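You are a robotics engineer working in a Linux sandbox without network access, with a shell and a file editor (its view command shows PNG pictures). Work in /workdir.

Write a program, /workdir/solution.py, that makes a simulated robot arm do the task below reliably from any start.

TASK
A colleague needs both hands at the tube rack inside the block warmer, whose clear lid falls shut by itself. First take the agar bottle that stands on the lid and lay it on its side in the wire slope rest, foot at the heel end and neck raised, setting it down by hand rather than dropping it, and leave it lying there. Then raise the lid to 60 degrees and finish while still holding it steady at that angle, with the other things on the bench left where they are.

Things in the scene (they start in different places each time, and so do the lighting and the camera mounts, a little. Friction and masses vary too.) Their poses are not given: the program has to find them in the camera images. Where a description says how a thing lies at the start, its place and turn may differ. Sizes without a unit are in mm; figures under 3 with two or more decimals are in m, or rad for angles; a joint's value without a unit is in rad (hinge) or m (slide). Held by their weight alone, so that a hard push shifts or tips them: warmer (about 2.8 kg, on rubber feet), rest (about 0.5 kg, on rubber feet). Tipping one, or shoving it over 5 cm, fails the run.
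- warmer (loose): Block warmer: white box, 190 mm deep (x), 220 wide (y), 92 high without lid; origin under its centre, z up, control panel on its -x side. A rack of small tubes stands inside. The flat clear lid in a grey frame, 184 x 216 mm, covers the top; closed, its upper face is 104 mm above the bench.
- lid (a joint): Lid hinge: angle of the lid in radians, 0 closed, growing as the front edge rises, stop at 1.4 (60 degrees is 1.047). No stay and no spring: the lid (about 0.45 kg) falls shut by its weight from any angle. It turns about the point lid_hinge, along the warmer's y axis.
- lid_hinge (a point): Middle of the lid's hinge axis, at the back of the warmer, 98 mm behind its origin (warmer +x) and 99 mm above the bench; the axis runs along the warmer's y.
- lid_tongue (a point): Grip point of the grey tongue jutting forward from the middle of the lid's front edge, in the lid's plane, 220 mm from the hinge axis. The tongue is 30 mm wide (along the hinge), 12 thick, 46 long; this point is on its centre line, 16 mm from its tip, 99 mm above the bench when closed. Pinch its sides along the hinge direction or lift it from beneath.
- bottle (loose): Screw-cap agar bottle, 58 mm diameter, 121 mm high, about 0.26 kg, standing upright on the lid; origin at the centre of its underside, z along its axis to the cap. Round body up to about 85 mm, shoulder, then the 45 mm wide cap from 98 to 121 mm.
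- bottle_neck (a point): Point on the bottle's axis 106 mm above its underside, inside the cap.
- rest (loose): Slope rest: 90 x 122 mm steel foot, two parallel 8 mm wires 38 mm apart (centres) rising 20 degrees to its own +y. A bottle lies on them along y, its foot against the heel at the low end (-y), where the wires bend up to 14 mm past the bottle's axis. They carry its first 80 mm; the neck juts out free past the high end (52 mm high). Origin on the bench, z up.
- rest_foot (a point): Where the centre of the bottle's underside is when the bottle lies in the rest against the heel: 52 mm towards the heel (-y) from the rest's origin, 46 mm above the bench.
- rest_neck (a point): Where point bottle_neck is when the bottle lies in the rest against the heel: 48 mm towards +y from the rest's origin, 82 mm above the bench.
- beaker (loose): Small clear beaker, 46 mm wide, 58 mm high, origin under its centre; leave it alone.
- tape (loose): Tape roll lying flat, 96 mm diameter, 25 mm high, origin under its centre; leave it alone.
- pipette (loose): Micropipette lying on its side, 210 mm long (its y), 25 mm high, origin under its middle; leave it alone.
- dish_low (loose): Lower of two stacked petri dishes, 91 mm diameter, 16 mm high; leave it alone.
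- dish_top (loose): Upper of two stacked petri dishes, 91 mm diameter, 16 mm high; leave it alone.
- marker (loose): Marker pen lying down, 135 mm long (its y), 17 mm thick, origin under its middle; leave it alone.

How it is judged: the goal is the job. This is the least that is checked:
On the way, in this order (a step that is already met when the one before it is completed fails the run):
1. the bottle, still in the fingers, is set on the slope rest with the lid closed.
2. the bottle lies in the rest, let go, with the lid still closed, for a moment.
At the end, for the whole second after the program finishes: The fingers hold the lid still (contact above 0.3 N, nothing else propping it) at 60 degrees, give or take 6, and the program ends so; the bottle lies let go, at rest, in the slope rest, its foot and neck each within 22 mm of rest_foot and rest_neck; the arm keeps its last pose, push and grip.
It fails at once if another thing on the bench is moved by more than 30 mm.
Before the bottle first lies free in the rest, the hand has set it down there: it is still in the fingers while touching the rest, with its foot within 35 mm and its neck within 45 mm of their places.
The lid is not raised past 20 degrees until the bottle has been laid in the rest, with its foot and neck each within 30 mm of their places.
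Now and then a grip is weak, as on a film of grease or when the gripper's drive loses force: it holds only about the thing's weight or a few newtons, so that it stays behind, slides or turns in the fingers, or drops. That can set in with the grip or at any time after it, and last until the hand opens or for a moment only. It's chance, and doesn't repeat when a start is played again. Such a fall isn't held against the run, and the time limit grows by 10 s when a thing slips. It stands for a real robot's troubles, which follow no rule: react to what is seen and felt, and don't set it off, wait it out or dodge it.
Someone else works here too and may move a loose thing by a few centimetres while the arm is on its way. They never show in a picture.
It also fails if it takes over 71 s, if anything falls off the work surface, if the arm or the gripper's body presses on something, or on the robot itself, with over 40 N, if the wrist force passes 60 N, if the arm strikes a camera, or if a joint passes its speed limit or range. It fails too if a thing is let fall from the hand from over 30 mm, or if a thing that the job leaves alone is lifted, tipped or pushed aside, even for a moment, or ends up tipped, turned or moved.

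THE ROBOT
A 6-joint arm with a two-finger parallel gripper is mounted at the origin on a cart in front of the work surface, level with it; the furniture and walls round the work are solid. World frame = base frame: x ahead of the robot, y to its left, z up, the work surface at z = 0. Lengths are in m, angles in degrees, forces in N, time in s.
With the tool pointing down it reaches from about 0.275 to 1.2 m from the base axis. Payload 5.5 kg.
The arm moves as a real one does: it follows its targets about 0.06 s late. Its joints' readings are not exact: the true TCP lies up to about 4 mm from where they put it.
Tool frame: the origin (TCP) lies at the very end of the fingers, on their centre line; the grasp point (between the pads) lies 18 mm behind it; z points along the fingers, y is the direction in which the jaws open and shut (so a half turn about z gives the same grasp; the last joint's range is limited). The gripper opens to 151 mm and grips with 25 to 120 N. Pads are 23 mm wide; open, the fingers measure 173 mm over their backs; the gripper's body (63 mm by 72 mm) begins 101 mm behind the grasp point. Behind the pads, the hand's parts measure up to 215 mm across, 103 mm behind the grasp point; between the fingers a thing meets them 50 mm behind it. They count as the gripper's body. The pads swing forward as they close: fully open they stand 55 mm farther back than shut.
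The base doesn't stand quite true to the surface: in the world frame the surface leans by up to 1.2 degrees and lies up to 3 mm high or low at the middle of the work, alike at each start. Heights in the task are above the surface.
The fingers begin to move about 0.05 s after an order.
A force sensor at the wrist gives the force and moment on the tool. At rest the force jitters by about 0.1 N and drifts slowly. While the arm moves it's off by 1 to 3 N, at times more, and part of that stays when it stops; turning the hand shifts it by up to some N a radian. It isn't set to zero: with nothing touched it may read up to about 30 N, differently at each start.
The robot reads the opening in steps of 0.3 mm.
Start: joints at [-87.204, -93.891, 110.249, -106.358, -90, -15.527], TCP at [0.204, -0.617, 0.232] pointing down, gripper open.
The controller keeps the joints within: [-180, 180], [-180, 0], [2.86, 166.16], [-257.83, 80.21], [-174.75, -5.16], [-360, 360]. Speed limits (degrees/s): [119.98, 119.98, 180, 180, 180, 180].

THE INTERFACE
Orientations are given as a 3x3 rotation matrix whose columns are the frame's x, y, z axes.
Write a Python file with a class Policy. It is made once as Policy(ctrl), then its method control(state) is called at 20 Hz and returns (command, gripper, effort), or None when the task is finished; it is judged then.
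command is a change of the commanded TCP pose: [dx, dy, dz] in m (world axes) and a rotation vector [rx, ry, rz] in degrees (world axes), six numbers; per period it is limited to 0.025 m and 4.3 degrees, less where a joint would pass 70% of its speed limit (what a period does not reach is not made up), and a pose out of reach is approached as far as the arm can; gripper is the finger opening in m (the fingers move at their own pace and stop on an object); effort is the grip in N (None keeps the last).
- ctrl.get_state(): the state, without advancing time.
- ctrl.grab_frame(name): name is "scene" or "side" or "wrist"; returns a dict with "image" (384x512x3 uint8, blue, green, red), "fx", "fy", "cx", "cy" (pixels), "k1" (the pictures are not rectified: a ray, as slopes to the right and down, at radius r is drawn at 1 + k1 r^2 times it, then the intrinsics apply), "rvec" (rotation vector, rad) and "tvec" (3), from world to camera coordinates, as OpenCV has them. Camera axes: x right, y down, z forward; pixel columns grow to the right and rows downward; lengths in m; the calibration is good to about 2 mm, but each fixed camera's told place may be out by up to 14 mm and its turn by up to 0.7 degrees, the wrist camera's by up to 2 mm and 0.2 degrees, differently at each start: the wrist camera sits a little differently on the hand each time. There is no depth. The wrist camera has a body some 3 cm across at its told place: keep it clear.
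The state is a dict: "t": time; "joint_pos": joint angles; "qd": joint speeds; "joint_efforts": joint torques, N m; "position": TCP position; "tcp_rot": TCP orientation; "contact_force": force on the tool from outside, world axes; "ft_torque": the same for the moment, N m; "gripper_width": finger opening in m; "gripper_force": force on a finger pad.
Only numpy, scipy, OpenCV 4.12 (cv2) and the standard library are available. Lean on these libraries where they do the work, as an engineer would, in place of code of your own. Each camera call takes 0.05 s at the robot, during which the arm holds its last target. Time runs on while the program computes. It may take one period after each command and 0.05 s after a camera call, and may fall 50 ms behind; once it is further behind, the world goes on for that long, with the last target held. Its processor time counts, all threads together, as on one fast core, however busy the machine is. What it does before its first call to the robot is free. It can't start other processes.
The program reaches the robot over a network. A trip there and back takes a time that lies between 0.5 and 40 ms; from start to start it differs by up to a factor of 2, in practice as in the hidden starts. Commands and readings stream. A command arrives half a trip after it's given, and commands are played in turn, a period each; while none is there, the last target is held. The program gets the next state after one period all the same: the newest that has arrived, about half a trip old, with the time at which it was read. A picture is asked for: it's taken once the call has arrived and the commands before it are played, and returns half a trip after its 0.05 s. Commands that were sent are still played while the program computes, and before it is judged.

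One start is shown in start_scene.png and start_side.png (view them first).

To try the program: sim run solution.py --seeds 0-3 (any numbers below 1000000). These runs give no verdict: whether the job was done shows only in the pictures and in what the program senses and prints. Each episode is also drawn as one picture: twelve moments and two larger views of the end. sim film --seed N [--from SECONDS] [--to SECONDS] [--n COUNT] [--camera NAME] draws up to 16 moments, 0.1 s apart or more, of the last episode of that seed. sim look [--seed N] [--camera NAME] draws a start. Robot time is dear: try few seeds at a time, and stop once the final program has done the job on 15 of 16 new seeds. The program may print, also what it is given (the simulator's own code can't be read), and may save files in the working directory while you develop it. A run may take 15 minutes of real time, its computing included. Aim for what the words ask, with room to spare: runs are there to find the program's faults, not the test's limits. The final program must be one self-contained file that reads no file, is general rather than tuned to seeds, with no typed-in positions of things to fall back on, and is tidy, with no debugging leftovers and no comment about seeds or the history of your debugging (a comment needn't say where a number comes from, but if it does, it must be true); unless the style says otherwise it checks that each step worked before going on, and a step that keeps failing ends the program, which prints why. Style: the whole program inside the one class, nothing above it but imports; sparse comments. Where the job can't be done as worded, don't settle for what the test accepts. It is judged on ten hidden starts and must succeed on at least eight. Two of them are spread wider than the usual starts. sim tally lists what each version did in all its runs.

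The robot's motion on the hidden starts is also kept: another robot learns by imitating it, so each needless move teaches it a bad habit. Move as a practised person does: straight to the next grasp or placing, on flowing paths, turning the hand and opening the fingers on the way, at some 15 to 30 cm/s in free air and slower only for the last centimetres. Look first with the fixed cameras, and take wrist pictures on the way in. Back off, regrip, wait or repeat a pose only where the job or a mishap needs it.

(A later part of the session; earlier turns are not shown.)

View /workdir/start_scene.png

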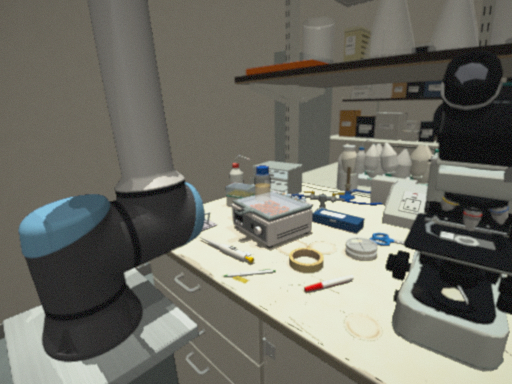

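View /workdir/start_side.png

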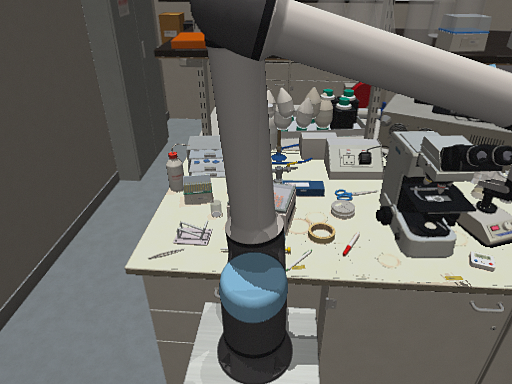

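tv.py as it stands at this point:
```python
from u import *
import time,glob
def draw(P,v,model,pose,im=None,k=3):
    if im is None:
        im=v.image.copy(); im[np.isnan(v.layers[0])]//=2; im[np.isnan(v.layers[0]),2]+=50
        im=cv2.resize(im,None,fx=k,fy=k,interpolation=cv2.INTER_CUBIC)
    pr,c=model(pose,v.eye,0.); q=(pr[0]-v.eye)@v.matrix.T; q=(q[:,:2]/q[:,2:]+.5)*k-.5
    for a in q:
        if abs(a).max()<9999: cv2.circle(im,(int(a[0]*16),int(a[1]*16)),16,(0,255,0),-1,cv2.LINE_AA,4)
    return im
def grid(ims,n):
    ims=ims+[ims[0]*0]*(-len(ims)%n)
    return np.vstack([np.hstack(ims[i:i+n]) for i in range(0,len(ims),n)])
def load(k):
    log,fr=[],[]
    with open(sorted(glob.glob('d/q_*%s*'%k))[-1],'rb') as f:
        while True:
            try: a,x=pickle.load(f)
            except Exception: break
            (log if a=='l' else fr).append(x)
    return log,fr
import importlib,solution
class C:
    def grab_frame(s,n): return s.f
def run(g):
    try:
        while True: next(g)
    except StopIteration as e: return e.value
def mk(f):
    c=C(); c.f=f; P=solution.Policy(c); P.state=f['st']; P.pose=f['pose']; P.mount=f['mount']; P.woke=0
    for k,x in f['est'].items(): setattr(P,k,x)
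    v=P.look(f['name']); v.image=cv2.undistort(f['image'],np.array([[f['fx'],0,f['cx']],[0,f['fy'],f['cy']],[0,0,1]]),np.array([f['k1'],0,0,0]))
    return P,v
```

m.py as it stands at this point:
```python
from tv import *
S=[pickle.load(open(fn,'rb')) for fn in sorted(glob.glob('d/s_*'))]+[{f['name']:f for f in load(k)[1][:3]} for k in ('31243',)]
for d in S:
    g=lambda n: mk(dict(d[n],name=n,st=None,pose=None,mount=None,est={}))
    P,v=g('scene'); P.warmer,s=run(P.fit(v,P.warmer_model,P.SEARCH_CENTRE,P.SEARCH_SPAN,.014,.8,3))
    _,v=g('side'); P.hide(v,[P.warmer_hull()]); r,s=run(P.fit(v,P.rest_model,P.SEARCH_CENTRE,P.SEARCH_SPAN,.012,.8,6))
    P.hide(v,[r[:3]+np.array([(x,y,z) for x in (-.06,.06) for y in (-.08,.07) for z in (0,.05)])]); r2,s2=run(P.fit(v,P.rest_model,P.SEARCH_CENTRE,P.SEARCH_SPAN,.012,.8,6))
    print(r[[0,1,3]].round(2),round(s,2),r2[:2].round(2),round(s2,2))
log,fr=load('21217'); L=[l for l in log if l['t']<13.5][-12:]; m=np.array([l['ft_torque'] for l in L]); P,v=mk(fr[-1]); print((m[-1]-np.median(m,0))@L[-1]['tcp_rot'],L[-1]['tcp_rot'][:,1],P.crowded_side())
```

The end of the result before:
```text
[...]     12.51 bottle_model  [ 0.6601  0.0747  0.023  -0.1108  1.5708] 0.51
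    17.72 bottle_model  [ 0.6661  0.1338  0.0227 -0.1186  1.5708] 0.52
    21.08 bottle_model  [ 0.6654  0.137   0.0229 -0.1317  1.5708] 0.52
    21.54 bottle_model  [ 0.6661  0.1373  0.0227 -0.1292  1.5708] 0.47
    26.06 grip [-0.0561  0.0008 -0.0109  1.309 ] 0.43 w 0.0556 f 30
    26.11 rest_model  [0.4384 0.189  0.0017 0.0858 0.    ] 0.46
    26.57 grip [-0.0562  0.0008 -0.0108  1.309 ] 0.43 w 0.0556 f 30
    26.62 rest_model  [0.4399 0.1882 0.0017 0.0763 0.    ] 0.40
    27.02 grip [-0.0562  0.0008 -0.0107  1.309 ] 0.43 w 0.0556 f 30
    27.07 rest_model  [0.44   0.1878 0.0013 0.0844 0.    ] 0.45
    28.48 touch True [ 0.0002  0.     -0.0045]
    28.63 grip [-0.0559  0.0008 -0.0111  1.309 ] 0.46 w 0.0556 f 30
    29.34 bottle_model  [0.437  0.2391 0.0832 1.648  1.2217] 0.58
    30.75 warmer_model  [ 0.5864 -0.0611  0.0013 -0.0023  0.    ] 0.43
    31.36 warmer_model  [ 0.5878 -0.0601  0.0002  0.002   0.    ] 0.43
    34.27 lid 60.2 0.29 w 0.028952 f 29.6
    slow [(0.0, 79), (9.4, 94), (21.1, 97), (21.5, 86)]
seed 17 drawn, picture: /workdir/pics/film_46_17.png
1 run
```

```bash
cd /workdir; cat > m.py <<'E'
from tv import *
log,fr=load('64888')
for l in log:
    if 19.8<l['t']<20.3 or l['t']>24.6: print(round(l['t'],2),l['pose'],l['contact_force'].round(1),round(l['gripper_width'],4),l['opening'])
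w=[f['image'] for f in fr if f['name']=='wrist'][-8:]
cv2.imwrite('a.png',grid(w,4))
E
python3 m.py; cat solution.py
```

View /workdir/a.png

View /workdir/pics/film_44_15.png

```text
19.81 [ 0.6134  0.3491  0.0549  1.8829 -0.2476] [-3.1 -2.5  6.1] 0.0721 0.072
19.86 [ 0.6134  0.3489  0.0543  1.8804 -0.2483] [-2.9 -2.3  5.7] 0.0721 0.072
19.91 [ 0.6134  0.3488  0.0536  1.8778 -0.2491] [-3.1 -2.4  6.1] 0.0721 0.072
19.96 [ 0.6134  0.3487  0.0529  1.8753 -0.2498] [-3.1 -2.2  5.9] 0.0721 0.072
20.01 [ 0.6133  0.3485  0.0522  1.8729 -0.2505] [-3.7 -2.   9.8] 0.0721 0.072
20.06 [ 0.6136  0.3489  0.0533  1.8758 -0.2497] [-8.3 -0.5 17.7] 0.0721 0.072
20.11 [ 0.6136  0.3489  0.0533  1.8758 -0.2497] [-11.   -0.3  21.6] 0.0721 0.072
20.16 [ 0.6136  0.3489  0.0533  1.8758 -0.2497] [-6.5 -1.8 11.2] 0.0721 0.072
20.21 [ 0.6136  0.3489  0.0533  1.8758 -0.2497] [-5.6 -2.  10.2] 0.0721 0.072
20.26 [ 0.6136  0.3489  0.0533  1.8758 -0.2497] [-5.7 -1.6 10.9] 0.0721 0.072
24.63 [0.6033 0.3489 0.014  3.4168 0.2   ] [-4.9 -3.5  6.5] 0.1402 0.14
24.68 [0.6031 0.3489 0.0131 3.4168 0.2   ] [-5.  -3.3  6.2] 0.1402 0.14
24.73 [0.603  0.3488 0.0122 3.4168 0.2   ] [-5.  -3.1  6.2] 0.1402 0.14
24.78 [0.6028 0.3488 0.0113 3.4168 0.2   ] [-5.2 -3.4  6.1] 0.1402 0.14
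24.83 [0.6026 0.3487 0.0105 3.4168 0.2   ] [-5.  -3.5  6.1] 0.1402 0.14
24.88 [0.6025 0.3487 0.0096 3.4168 0.2   ] [-5.2 -3.3  6.1] 0.1402 0.14
24.93 [0.6023 0.3486 0.0087 3.4168 0.2   ] [-5.  -3.5  6.5] 0.1402 0.14
24.98 [0.6021 0.3486 0.0078 3.4168 0.2   ] [-5.1 -3.2  6.4] 0.1402 0.14
25.03 [0.6019 0.3486 0.0069 3.4168 0.2   ] [-5.  -3.1  6.6] 0.1402 0.14
25.08 [0.6018 0.3485 0.006  3.4168 0.2   ] [-5.2 -3.4  6.1] 0.1402 0.14
25.13 [0.6016 0.3485 0.0052 3.4168 0.2   ] [-5.1 -3.4  6.4] 0.1402 0.14
25.18 [0.6015 0.3484 0.0045 3.4168 0.2   ] [-5.2 -3.2  6.5] 0.1402 0.14
25.23 [0.6015 0.3483 0.005  3.4167 0.1999] [-5.  -3.1  6.3] 0.1402 0.0
25.28 [0.6015 0.3483 0.005  3.4167 0.1999] [-5.3 -3.1  5.6] 0.1402 0.0
25.33 [0.6015 0.3483 0.005  3.4167 0.1999] [-5.3 -3.1  6.4] 0.1352 0.0
25.38 [0.6015 0.3483 0.005  3.4167 0.1999] [-5.  -3.3  6.5] 0.128 0.0
25.43 [0.6015 0.3483 0.005  3.4167 0.1999] [-12.5  -2.5  27.6] 0.1211 0.0
25.48 [0.6016 0.3483 0.0068 3.4167 0.1999] [-5.8 -3.1 10.5] 0.1207 0.0
25.53 [0.6025 0.3486 0.0101 3.4167 0.1999] [-4.5 -3.2  4.1] 0.1207 0.0
25.58 [0.6056 0.3495 0.0142 3.4167 0.1999] [-5.9 -3.6  2.5] 0.1207 0.0
25.63 [0.6115 0.3511 0.0175 3.4167 0.1999] [-7.3 -3.8  2.6] 0.1207 0.0
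25.68 [0.6196 0.3534 0.0194 3.4167 0.1999] [-8.2 -4.4  3.7] 0.1207 0.0
25.73 [0.6087 0.3504 0.0158 3.4165 0.2041] [-58.  -19.   18.2] 0.1207 0.14
import itertools
import time
from collections import deque
from types import SimpleNamespace

import cv2
import numpy as np
from scipy.interpolate import BSpline
from scipy.optimize import minimize
from scipy.spatial.transform import Rotation


class Policy:
    """Lays the agar bottle in the slope rest, then holds the warmer's lid at 60 degrees.

    A pose is five numbers (m, rad): x, y, z, heading, and the hand's forward tilt, the
    bottle's lean or the lid's angle. The hand's place is its grasp point, the bottle's the
    centre of its cap. Steps are generators that yield once a control period.
    """

    class Mishap(Exception):
        """A step went wrong with nothing left in the hand, and can be tried again."""

    class Failure(Exception):
        """The job can't go on."""

    PERIOD, CRUISE, ACCEL, CREEP = .05, .28, .7, .018
    METRIC = np.array([1, 1, 1, .21, .24])
    UP = np.array([0, 0, 1., 0, 0])
    LINKS = (.1807, 0, 90), (0, -.6127, 0), (0, -.5716, 0), (.1742, 0, 90), (.1199, 0, -90), (0, 0, 0)
    JOINT_SPEEDS = np.radians([120, 120, 180, 180, 180, 180])

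    SEARCH_CENTRE, SEARCH_SPAN = np.array([.57, .09, 0, 0, 0]), (.22, .39)
    HINGE, LID_TOP, TONGUE_RADIUS, LID_GOAL = np.array([.098, 0, .099]), .104, .221, np.radians(60)
    CAP_HEIGHT, GRIP_HEIGHT = .1095, .053
    SEAT_FOOT, SEAT_LEAN = np.array([0, -.052, .046]), np.radians(70)

    # Edge cues: picture layer, gain, and whether a step of either sign counts.
    BRIGHTER, DARKER, CONTRAST = (0, 5, 0), (0, -4, 0), (0, 3, 1)
    STEEL, BLUE, AMBER = (1, 16, 0), (2, 2.5, 0), (3, 12, 0)

    def __init__(self, ctrl):
        cv2.setNumThreads(1)
        self.ctrl = ctrl
        self.warmer_edges, self.rest_edges = self.build_warmer(), self.build_rest()
        self.state = self.pose = self.sent = self.mount = self.woke = None
        self.warmer = self.rest = self.bottle = self.grip = None
        self.rest_seen = self.laid = False
        self.opening, self.effort, self.blocked = .125, 28., 0
        self.forces, self.moments = deque(maxlen=12), deque(maxlen=12)
        self.steps = self.job()

    def control(self, state):
        self.state, self.woke = state, time.process_time()
        self.forces.append(np.array(state['contact_force']))
        self.moments.append(np.array(state['ft_torque']))
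        if self.pose is None:
            self.pose = self.sent = self.hand_pose(state['position'], state['tcp_rot'], np.pi / 2)
        if next(self.steps, 'done') == 'done':
            return None
        # Stay inside the controller's limits, so that the commanded pose is always known.
        step = self.twist(self.sent, self.pose)
        load = max(1, np.linalg.norm(step[:3]) / .024, np.linalg.norm(step[3:]) / .073, self.joint_load(step) / .6)
        before, self.sent = self.sent, self.sent + (self.pose - self.sent) / load
        step = self.twist(before, self.sent)
        return np.r_[step[:3], np.degrees(step[3:])], self.opening, self.effort

    # ---- The job ----

    def job(self):
        try:
            lead_in, first_looks = yield from self.survey()
            for _ in range(6):
                try:
                    if not self.laid:
                        yield from self.pick_bottle(lead_in, first_looks)
                        yield from self.lay_bottle()
                    yield from self.pinch_tongue()
                    yield from self.raise_lid()
                    return
                except self.Mishap as why:
                    print(f'{self.state["t"]:.1f} s: {why}')
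                    lead_in, first_looks = [], []
                    yield from self.recover()
            raise self.Failure('too many mishaps')
        except self.Failure as why:
            print(f'Stopped: {why}')

    def survey(self):
        """Finds things with the fixed cameras; returns the way in and the looks to take on it."""
        shot = self.ctrl.grab_frame('wrist')
        rot, eye = self.camera_pose(shot)
        self.mount = rot @ self.state['tcp_rot'], rot @ (self.state['position'] - eye)
        scene, side = self.look('scene'), self.look('side')
        self.warmer, score = yield from self.fit(scene, self.warmer_model, self.SEARCH_CENTRE, self.SEARCH_SPAN, .014, .8, 3)
        if score < .2:
            raise self.Failure('the warmer is not to be seen')
        on_lid = np.r_[self.warmer[:2], self.LID_TOP + self.CAP_HEIGHT, 0, 0]
        self.bottle, score = yield from self.fit(scene, self.cap_model, on_lid, .14, .008)
        if score < .35:
            raise self.Failure('no bottle is to be seen on the lid')

        def guess_rest():
            self.hide(side, [self.warmer_hull()])
            self.rest, _ = yield from self.fit(side, self.rest_model, self.SEARCH_CENTRE, self.SEARCH_SPAN, .012, .8, 6)

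        def see_all():
            view = self.look('wrist')
            yield from self.see_warmer(view, .05)
            self.bottle[2] = self.warmer[2] + self.LID_TOP + self.CAP_HEIGHT
            if (yield from self.see_bottle(view, .08)):
                self.opening = .1
            yield from self.see_rest(view)

        # The hand swings in towards the base, round the equipment that overhangs the bench's edge.
        start, grasp = self.pose, self.grasp_pose()
        lead_in = [np.r_[start[:3] + (-.09, .08, .01), self.blend(start, grasp, .1, .03)],
                   np.r_[start[:3] + (-.03, .33, .05), self.blend(start, grasp, .85, .45)]]
        return lead_in, [(np.inf, guess_rest), (.33, see_all)]

    def grasp_pose(self):
        heading, lean = self.bottle[3:]
        centre = self.on_axis(self.bottle, self.GRIP_HEIGHT)
        if lean:
            return np.r_[centre + (0, 0, .005), self.reachable(heading), np.radians(75) - lean]
        # Come from the right as far as leaves the wrist over the clear part of the bench.
        heading = np.arcsin(np.clip((centre[1] + .27) / .31, .42, .85))
        return np.r_[centre, heading, np.radians(55 if centre[2] > self.LID_TOP else 40)]

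    def pick_bottle(self, lead_in, first_looks):
        distance, lying, seen = np.linalg.norm((self.grasp_pose() - self.pose)[:3]), self.bottle[4] > 0, []

        def route():
            grasp = self.grasp_pose()
            return [*lead_in, *(self.behind(grasp, d) for d in (.19, .07) if d < distance - .03), grasp]

        def check(last=False):
            view = self.look('wrist')
            self.opening = .072 if lying else .1
            seen.append((yield from self.see_bottle(view, .05)))
            if last and not any(seen):
                raise self.Mishap('the bottle is not where it was seen')

        looks = [(.165, check), (.07, lambda: check(True))] if distance > .1 else []
        # A fallen bottle may lie close to other things, so the way down to it is felt.
        if (yield from self.travel(route, first_looks + looks, .035 * lying,
                                   lambda to_go: self.bumped(5 if lying and to_go < .045 else 12))):
            self.blocked = self.struck_side() * lying
            raise self.Mishap('bumped into something on the way to the bottle')
        if not (yield from self.squeeze(.045, .064)):
            raise self.Mishap('no firm hold of the bottle')
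        self.grip = self.grip_of(self.pose, self.bottle)

    def seat(self, gap=0.):
        """The bottle's pose in the rest, with a gap to the heel."""
        foot = self.rest[:3] + self.turn(self.rest[3]) @ self.SEAT_FOOT
        angles = self.rest[3] + np.pi / 2, self.SEAT_LEAN
        return np.r_[foot + self.turn(*angles)[:, 2] * (self.CAP_HEIGHT + gap), angles]

    def seat_error(self, bottle):
        return max(np.linalg.norm(self.on_axis(bottle, h) - self.on_axis(self.seat(), h)) for h in (0, .106))

    def placing_pose(self):
        seat = self.seat(.005)
        pose = np.r_[0, 0, 0, seat[3], np.clip(self.grip[3] - seat[4], -1, .6)]
        pose[:3] = self.on_axis(seat, self.GRIP_HEIGHT) - self.on_axis(self.held(pose), self.GRIP_HEIGHT)
        return pose

    def lay_bottle(self):
        for attempt in range(4):
            touched = yield from self.carry(attempt == 0)
            self.stop()
            self.pose[2] -= .0004
            view = self.look('wrist')
            yield from self.see_grip(view)
            as_planned = touched and np.linalg.norm((self.pose - self.placing_pose())[:3]) < .01
            if not as_planned:
                yield from self.see_rest(view)
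            bottle = self.held(view.hand)
            low = (self.on_axis(bottle, self.GRIP_HEIGHT) - self.on_axis(self.seat(), self.GRIP_HEIGHT))[2] < .003
            if as_planned or ((touched or low) and self.rest_seen and self.seat_error(bottle) < .02):
                self.opening, self.grip, self.bottle = .08, None, bottle
                yield from self.hold(3)
                return
            print(f'{self.state["t"]:.1f} s: the bottle is not seated in the rest')
        raise self.Failure('the bottle does not go into the rest')

    def carry(self, picked_up):
        """Brings the held bottle down on the rest; returns whether it touched something."""
        start, origin, overshoot = self.pose.copy(), self.held(self.pose), .01
        far = np.linalg.norm((self.placing_pose() - start) * self.METRIC) > .1
        blind = not picked_up and not self.rest_seen
        upright = picked_up and not self.bottle[4]
        stayed = lost_sight = False

        def route():
            end = self.placing_pose()
            ahead = np.array([np.cos(end[3]), np.sin(end[3]), 0, 0, 0])
            hang = np.linalg.norm(self.on_axis(self.held(end), 0) - end[:3])
            clear = max(self.warmer[2] + self.LID_TOP + hang + .05, start[2] + .05)
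            over = [np.r_[.85 * start[:2] + .15 * end[:2], clear, self.blend(start, end, .15, .05)],
                    np.r_[end[:2], clear, self.blend(start, end, 1, .55)]]
            if blind:
                over.insert(1, np.r_[end[:2] - .1 * ahead[:2], clear + .08, end[3], .6])
            lift = max(.03, clear - start[2] - .04) if far else .03
            # The hand tips over last, so that the camera sees the heel past the bottle's foot.
            return [start + lift * self.UP, *(over if far or blind else [start + .09 * self.UP]),
                    end + .012 * ahead + (0, 0, .06, 0, .15), end + .025 * self.UP, end - overshoot * self.UP]

        def check_lift():
            nonlocal stayed
            view, sags = self.look('wrist'), np.arange(-.004, .03, .001)
            scores = self.match(view, self.bottle_model, self.held(view.hand), .0015, np.outer(sags, (0, 0, -1)))
            stayed = scores[sags > .006].max() > scores[sags < .004].max() + .08
            if stayed:
                self.grip = self.grip_of(view.hand, self.held(view.hand) - sags[scores.argmax()] * self.UP)
            yield from self.share_time()

        def check(last=False):
            nonlocal lost_sight
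            view = self.look('wrist')
            yield from self.see_grip(view)
            yield from self.see_rest(view)
            lost_sight = last and not self.rest_seen

        def touch(to_go):
            return self.bumped() or (to_go < .06 and self.push()[2] > (3.5 if to_go < .022 else 6))

        def until(to_go):
            if self.state['gripper_width'] < .033:
                raise self.Mishap('the bottle slipped out of the fingers')
            return stayed or lost_sight or (to_go < length - .02 and touch(to_go))

        length = self.plan([start, *route()])[1][0]
        looks = [(length - .024, check_lift)] * upright + [(d, check) for d in (.32, .19) if d < length - .06]
        stopped = yield from self.travel(route, looks + [(.095, lambda: check(True))], overshoot + .007, until)
        if stayed:
            self.stop()
            back = self.pose - max(self.held(self.pose)[2] - origin[2], .001) * self.UP
            yield from self.travel(lambda: [back], creep=.006, until=lambda _: self.push()[2] > 4)
            raise self.Mishap('the bottle slid in the fingers as it was lifted')
        return stopped and not lost_sight

    def tongue_pose(self, angle):
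        """The hand follows the lid's turn as far as the arm's reach and the shelf allow."""
        frame = self.turn(self.warmer[3])
        shut, top, point = (self.warmer[:3] + frame @ (self.HINGE - self.turn(0, a)[:, 0] * self.TONGUE_RADIUS)
                            for a in (0, self.LID_GOAL, angle))
        tilts = np.arcsin(np.clip([(np.hypot(*shut[:2]) - .3) / .38, (.76 - top[0]) / .38], 0, .42))
        return np.r_[point, self.warmer[3], tilts[0] - tilts.sum() * angle / self.LID_GOAL]
< truncated lines 284-563 >
..._time() - self.woke > .03:
            yield

    def push(self):
        return self.forces[-1] - np.median(self.forces, axis=0)

    def bumped(self, force=12):
        return np.linalg.norm(self.push()) > force

    def struck_side(self):
        """Which finger has come down on something, by the moment about the fingertips."""
        rot = self.tool(self.pose)[1]
        moment = self.moments[-1] - np.median(self.moments, axis=0) - np.cross(.26 * rot[:, 2], self.push())
        return -np.sign(moment @ rot[:, 0])

    # ---- Geometry ----

    @staticmethod
    def wrap(angle):
        return (angle + np.pi) % (2 * np.pi) - np.pi

    def reachable(self, heading):
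        return np.pi / 2 + self.wrap(heading - np.pi / 2)

    @staticmethod
    def turn(heading, lean=0.):
        c, s, cl, sl = np.cos(heading), np.sin(heading), np.cos(lean), np.sin(lean)
        return np.array([[c * cl, -s, c * sl], [s * cl, c, s * sl], [-sl, 0, cl]])

    @staticmethod
    def blend(a, b, heading_share, tilt_share):
        return a[3:] + (b - a)[3:] * (heading_share, tilt_share)

    def tool(self, pose):
        rot = self.turn(pose[3], np.pi - pose[4])
        return pose[:3] + .018 * rot[:, 2], rot

    def twist(self, a, b):
        (p0, r0), (p1, r1) = self.tool(a), self.tool(b)
        return np.r_[p1 - p0, Rotation.from_matrix(r1 @ r0.T).as_rotvec()]

    def joint_load(self, step):
        """The largest share of a joint's speed limit that one period's step asks for."""
        rot, origin, columns = self.turn(np.pi), np.zeros(3), []
        for angle, (offset, length, skew) in zip(np.radians(self.state['joint_pos']), self.LINKS):
            columns.append(np.r_[np.cross(rot[:, 2], self.state['position'] - origin), rot[:, 2]])
            rot = rot @ self.turn(angle)
            origin = origin + rot @ (length, 0, offset)
            rot = rot @ Rotation.from_euler('x', skew, degrees=True).as_matrix()
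        turns = np.linalg.lstsq(np.transpose(columns), step, rcond=None)[0]
        return np.max(np.abs(turns) / self.JOINT_SPEEDS) / self.PERIOD

    def hand_pose(self, tcp, rot, near):
        heading = near + self.wrap(np.arctan2(-rot[0][1], rot[1][1]) - near)
        return np.r_[tcp - .018 * np.transpose(rot)[2], heading, np.arctan2(-rot[2][0], -rot[2][2])]

    def behind(self, pose, distance):
        return pose - np.r_[distance * self.tool(pose)[1][:, 2], 0, 0]

    def on_axis(self, bottle, height):
        return bottle[:3] + self.turn(*bottle[3:])[:, 2] * (height - self.CAP_HEIGHT)

    def grip_of(self, hand, bottle):
        """The cap's place in the hand's frame, and the angle between hand and bottle."""
        return np.r_[(bottle - hand)[:3] @ self.tool(hand)[1], hand[4] + bottle[4]]

    def held(self, hand):
        return np.r_[hand[:3] + self.tool(hand)[1] @ self.grip[:3], hand[3], self.grip[3] - hand[4]]

    # ---- Edge models ----

    @staticmethod
    def line(a, b, count, inward, cue, face=(0, 0, 0), radius=0, reach=99, lid=False):
        """Samples of the edge from a to b (mm), whose inward side shows the cue."""
        a, b = np.array([a, b], float)
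        return [np.r_[(a + (b - a) * (i + .5) / count) / 1000, (b - a) / np.linalg.norm(b - a),
                      inward, face, cue, radius / 1000, reach / 1000, lid] for i in range(count)]

    def rectangle(self, centre, u, v, counts, cue, **kind):
        centre, u, v = np.array([centre, u, v], float)
        return [row for p, q, count in ((u, v, counts[0]), (v, u, counts[1])) for side in (q, -q)
                for row in self.line(centre + side - p, centre + side + p, count, -side, cue, **kind)]

    def build_warmer(self):
        """Lid window, lid rim, tongue ribs, control panel, display, tongue sides and vents."""
        top, front = dict(face=(0, 0, 1), lid=True), dict(face=(-1, 0, 0))
        rows = self.rectangle((0, 0, 104), (80.5, 0, 0), (0, 98, 0), (10, 12), self.BRIGHTER, reach=6, **top)
        rows += self.rectangle((0, 0, 101), (93.5, 0, 0), (0, 107.5, 0), (6, 6), self.CONTRAST, lid=True)
        rows += self.rectangle((-124, 0, 106), (12, 0, 0), (0, 11, 0), (4, 2), self.DARKER, reach=3, **top)
        rows += self.rectangle((-97, 0, 49.5), (0, 96.5, 0), (0, 0, 28.5), (12, 4), self.DARKER, **front)
        rows += self.rectangle((-98, 57, 57), (0, 26, 0), (0, 0, 12), (4, 2), self.DARKER, reach=6, **front)
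        for side in (-1, 1):
            y = 15 * side
            rows += self.line((-136, y, 101), (-102, y, 101), 4, (0, -side, 0), self.CONTRAST, reach=3, lid=True)
            y = 110 * side
            for z, way in ((27, 1), (41.5, -1)):
                rows += self.line((-63, y, z), (78, y, z), 6, (0, 0, way), self.DARKER, face=(0, side, 0), reach=6)
        return np.array(rows)

    def build_rest(self):
        """Steel foot, its four screws, the slope wires and the heel."""
        rows = self.rectangle((0, -10.5, 8), (45, 0, 0), (0, 61, 0), (10, 14), self.STEEL)
        wire = dict(cue=self.CONTRAST, radius=4, reach=4)
        for side in (-1, 1):
            x = 19 * side
            for y in (-62.5, 41.5):
                rows += self.rectangle((36 * side, y, 11), (3, 0, 0), (0, 3, 0), (2, 2), self.DARKER, reach=3)
            for way in (-1, 1):
                rows += self.line((x, -42, 21), (x, 32, 48), 2, (way, 0, 0), **wire)
                rows += self.line((x, -48, 23), (x, -60, 57), 3, (way, 0, 0), **wire)
        return np.array(rows)

    def straddle(self, edges, pose, eye, reach):
        """Pairs of probes on either side of the edges that face the eye, and their cues."""
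        frame = self.turn(pose[3])
        point, along, inward, face, cue = (edges[:, i:i + 3] for i in range(0, 15, 3))
        sight = (eye - pose[:3]) @ frame - point
        sight /= np.linalg.norm(sight, axis=1, keepdims=True)
        across = np.cross(along, sight)
        length = np.linalg.norm(across, axis=1, keepdims=True)
        across *= np.sign((across * inward).sum(1, keepdims=True)) / length
        seen = (length[:, 0] > .3) & (((face * sight).sum(1) > .12) | ~face.any(1))
        point = point - across * edges[:, 15:16]
        step = across * np.minimum(reach, edges[:, 16:17])
        return np.stack([point + step, point - step])[:, seen] @ frame.T + pose[:3], cue[seen]

    def warmer_model(self, pose, eye, reach):
        return self.straddle(self.warmer_edges, pose, eye, reach)

    def lid_model(self, pose, eye, reach):
        edges = self.warmer_edges[self.warmer_edges[:, 17] > 0]
        edges[:, :3] -= self.HINGE
        edges[:, :12] = (edges[:, :12].reshape(-1, 3) @ self.turn(0, pose[4]).T).reshape(-1, 12)
        edges[:, :3] += self.HINGE
        return self.straddle(edges, pose, eye, reach)

    def rest_model(self, pose, eye, reach):
        return self.straddle(self.rest_edges, pose, eye, reach)

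    def cylinder(self, pose, eye, reach, low, high, radius, cue):
        """Probes inside and outside the outline of the bottle's part between two heights."""
        frame, centre, half = self.turn(*pose[3:]), self.on_axis(pose, (low + high) / 2), (high - low) / 2
        ex, ey, ez = (eye - centre) @ frame
        flank = np.arccos(min(1, radius / np.hypot(ex, ey)))
        arc, column = np.arange(-.875, .9, .25), np.arange(-.75, .8, .3)
        rims = [np.pi + (np.pi - flank) * arc if end * ez > half else flank * arc for end in (-1, 1)]
        angle = np.arctan2(ey, ex) + np.concatenate([*rims, [flank] * 6, [-flank] * 6])
        unit = np.stack([np.cos(angle), np.sin(angle), np.concatenate([[-1] * 8, [1] * 8, column, column])], 1)
        size = np.array([radius, radius, half])
        return np.stack([unit * (size - reach), unit * (size + reach)]) @ frame.T + centre, np.tile(cue, (len(unit), 1))

    def cap_model(self, pose, eye, reach):
        return self.cylinder(pose, eye, reach, .098, .121, .0225, self.BLUE)

    def bottle_model(self, pose, eye, reach):
        cap, agar = self.cap_model(pose, eye, reach), self.cylinder(pose, eye, reach, .003, .052, .0273, self.AMBER)
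        return np.concatenate([cap[0], agar[0]], 1), np.concatenate([cap[1], agar[1]])

    def warmer_hull(self):
        corners = list(itertools.product((-.097, .097), (-.11, .11), (.01, self.LID_TOP)))
        return corners @ self.turn(self.warmer[3]).T + self.warmer[:3]

    def bottle_hull(self, pose):
        rings = [(r * np.cos(a), r * np.sin(a), z - self.CAP_HEIGHT) for a in np.arange(12) * np.pi / 6
                 for r, z in ((.031, -.001), (.031, .09), (.025, .123))]
        return rings @ self.turn(*pose[3:]).T + pose[:3]

    def hand_hulls(self, tcp, rot):
        half = self.state['gripper_width'] / 2
        back = .08 - np.sqrt(max(.08 ** 2 - half ** 2, 0))
        pad = [(x, half + y, z - back) for x in (-.012, .012)
               for y, z in ((.001, .002), (.012, .002), (.001, -.04), (.026, -.04))]
        link = [(x, y, z) for x, inset in ((-.011, 0), (.011, 0), (.019, .012))
                for y, z in ((half + inset + .002, -.046 - back), (half + .037, -.05 - back), (.007 + inset, -.125), (.04, -.145))]
        palm = list(itertools.product((-.02, .02), (0, .04), (-.137, -.16)))
        return [(np.array(part) * (1, side, 1)) @ rot.T + tcp for part in (pad, link, palm) for side in (-1, 1)]

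    # ---- Matching models to pictures ----

    @staticmethod
    def camera_pose(shot):
        rot = cv2.Rodrigues(np.array(shot['rvec'], float))[0]
        return rot, -rot.T @ np.ravel(shot['tvec'])

    def look(self, name):
        """A rectified picture as four cue layers, NaN where it tells nothing."""
        shot = self.ctrl.grab_frame(name)
        lens = np.array([[shot['fx'], 0, shot['cx']], [0, shot['fy'], shot['cy']], [0, 0, 1]])
        image = cv2.undistort(shot['image'], lens, np.array([shot['k1'], 0, 0, 0]))
        blue, green, red = cv2.split(cv2.GaussianBlur(np.float32(image), (0, 0), .7) + 12)
        b, g, r = np.log(blue), np.log(green), np.log(red)
        light, cool = (b + g + r) / 3, b - (g + r) / 2
        white = float(np.percentile(light[::4, ::4], 90))
        colourful = cv2.dilate(np.uint8((np.abs(cool + .1) > .3) | (g - r > .15)), np.ones((9, 9), np.uint8)) > 0
        steel = np.where(colourful | (light < white - 1.1), np.nan, cool - light / 8)
        vivid = np.maximum(np.minimum(blue - red, 2.5 * (blue - green)) / float(np.exp(white - 1)), -.6)
        layers = np.stack([light, steel, vivid, np.maximum(r - b, 0)])
        layers[:, [0, -1]] = np.nan
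        rot, eye = self.camera_pose(shot)
        view = SimpleNamespace(layers=layers, eye=eye, matrix=lens @ rot, focal=shot['fx'])
        if name == 'wrist':
            tcp, tool = eye + rot.T @ self.mount[1], rot.T @ self.mount[0]
            view.hand = self.hand_pose(tcp, tool, self.pose[3])
            self.hide(view, self.hand_hulls(tcp, tool))
        return view

    @staticmethod
    def hide(view, hulls):
        for points in hulls:
            pixels = (points - view.eye) @ view.matrix.T
            pixels = pixels[pixels[:, 2] > .02]
            if len(pixels) > 2:
                outline = cv2.convexHull(np.int32(pixels[:, :2] / pixels[:, 2:]))
                for layer in view.layers:
                    cv2.fillConvexPoly(layer, outline, np.nan)

    @staticmethod
    def match(view, model, pose, reach, shifts=((0, 0, 0),)):
        """Mean edge response (-1 to 1) of a model at pose, for each shift of it."""
        probes, cue = model(pose, view.eye, reach)
        probes = np.float32((probes.reshape(-1, 3) - view.eye) @ view.matrix.T)
        shifts = np.float32(shifts @ view.matrix.T)
        layer, gain, unsigned = np.float32(cue).T
        u, v, w = (probes[:, i] + shifts[:, i:i + 1] for i in range(3))
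        _, rows, columns = view.layers.shape
        w = np.maximum(w, 1e-3)
        v = np.clip(v / w, 0, rows - 1) + np.tile(layer * rows, 2)
        values = cv2.remap(view.layers.reshape(-1, columns), u / w, v, cv2.INTER_LINEAR, borderValue=np.nan)
        step = (values[:, :len(cue)] - values[:, len(cue):]) * gain
        size = np.abs(step)
        step = np.where(unsigned, size - .2, step) / (1 + size)
        return np.nansum(step, 1) / (.7 * np.isfinite(step).sum(1) + .3 * len(cue))

    @staticmethod
    def strays(change, leeway):
        return .005 * np.sum((change / leeway) ** 2)

    def polish(self, view, model, pose, steps, penalty=lambda pose: 0):
        """Climbs to the best match along the given steps of the pose."""
        reach, steps = 1.3 * np.linalg.norm(view.eye - pose[:3]) / view.focal, np.array(steps)

        def cost(k):
            return penalty(pose + k @ steps) - self.match(view, model, pose + k @ steps, reach)[0]

        simplex = np.r_[np.zeros((1, len(steps))), np.eye(len(steps))]
        best = minimize(cost, simplex[0], method='Nelder-Mead',
                        options=dict(initial_simplex=simplex, maxfev=18 * len(steps), xatol=.1, fatol=.002))
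        return pose + best.x @ steps, -best.fun

    def scan(self, view, model, pose, span, pitch, turns, keep=1):
        """The best distinct poses on a level grid round pose, with their scores."""
        xs, ys = (np.arange(-s, s + pitch / 2, pitch) for s in np.broadcast_to(span, 2))
        shifts = np.stack(np.meshgrid(xs, ys, [0]), -1).reshape(-1, 3)
        reach = max(.7 * pitch, np.linalg.norm(view.eye - pose[:3]) / view.focal)
        scores, found = np.zeros((len(turns), len(shifts))), []
        for i, turn in enumerate(turns):
            scores[i] = self.match(view, model, pose + (0, 0, 0, turn, 0), reach, shifts)
            yield from self.share_time()
        for _ in range(keep):
            i, k = np.unravel_index(scores.argmax(), scores.shape)
            found.append((pose + np.r_[shifts[k], turns[i], 0], scores[i, k]))
            scores[:, np.linalg.norm(shifts - shifts[k], axis=1) < 2.5 * pitch] = -1
        return found

    def fit(self, view, model, pose, span, pitch, turn_span=0., keep=1, height=0.):
        """Coarse-to-fine search round pose; height is the leeway of z."""
        count = int(np.ceil(turn_span / (12 * pitch)))
        found = yield from self.scan(view, model, pose, span, pitch, np.arange(-count, count + 1) * 12 * pitch, keep)
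        while pitch > .003:
            turns, finer = np.arange(-2, 3) * 4 * pitch if count else [0], []
            for candidate, _ in found:
                finer += yield from self.scan(view, model, candidate, pitch, pitch / 3, turns)
            found, pitch = sorted(finer, key=lambda f: -f[1])[:(len(finer) + 1) // 2], pitch / 3
        best = found[0][0]
        yield from self.share_time()
        steps = [(.0015, 0, 0, 0, 0), (0, .0015, 0, 0, 0)] + [(0, 0, 0, .02, 0)] * bool(count)
        steps += [np.r_[.012 * (best[:3] - view.eye), 0, 0]] * bool(height)
        return self.polish(view, model, best, steps, lambda p: self.strays(p[2] - pose[2], height or 1))
```

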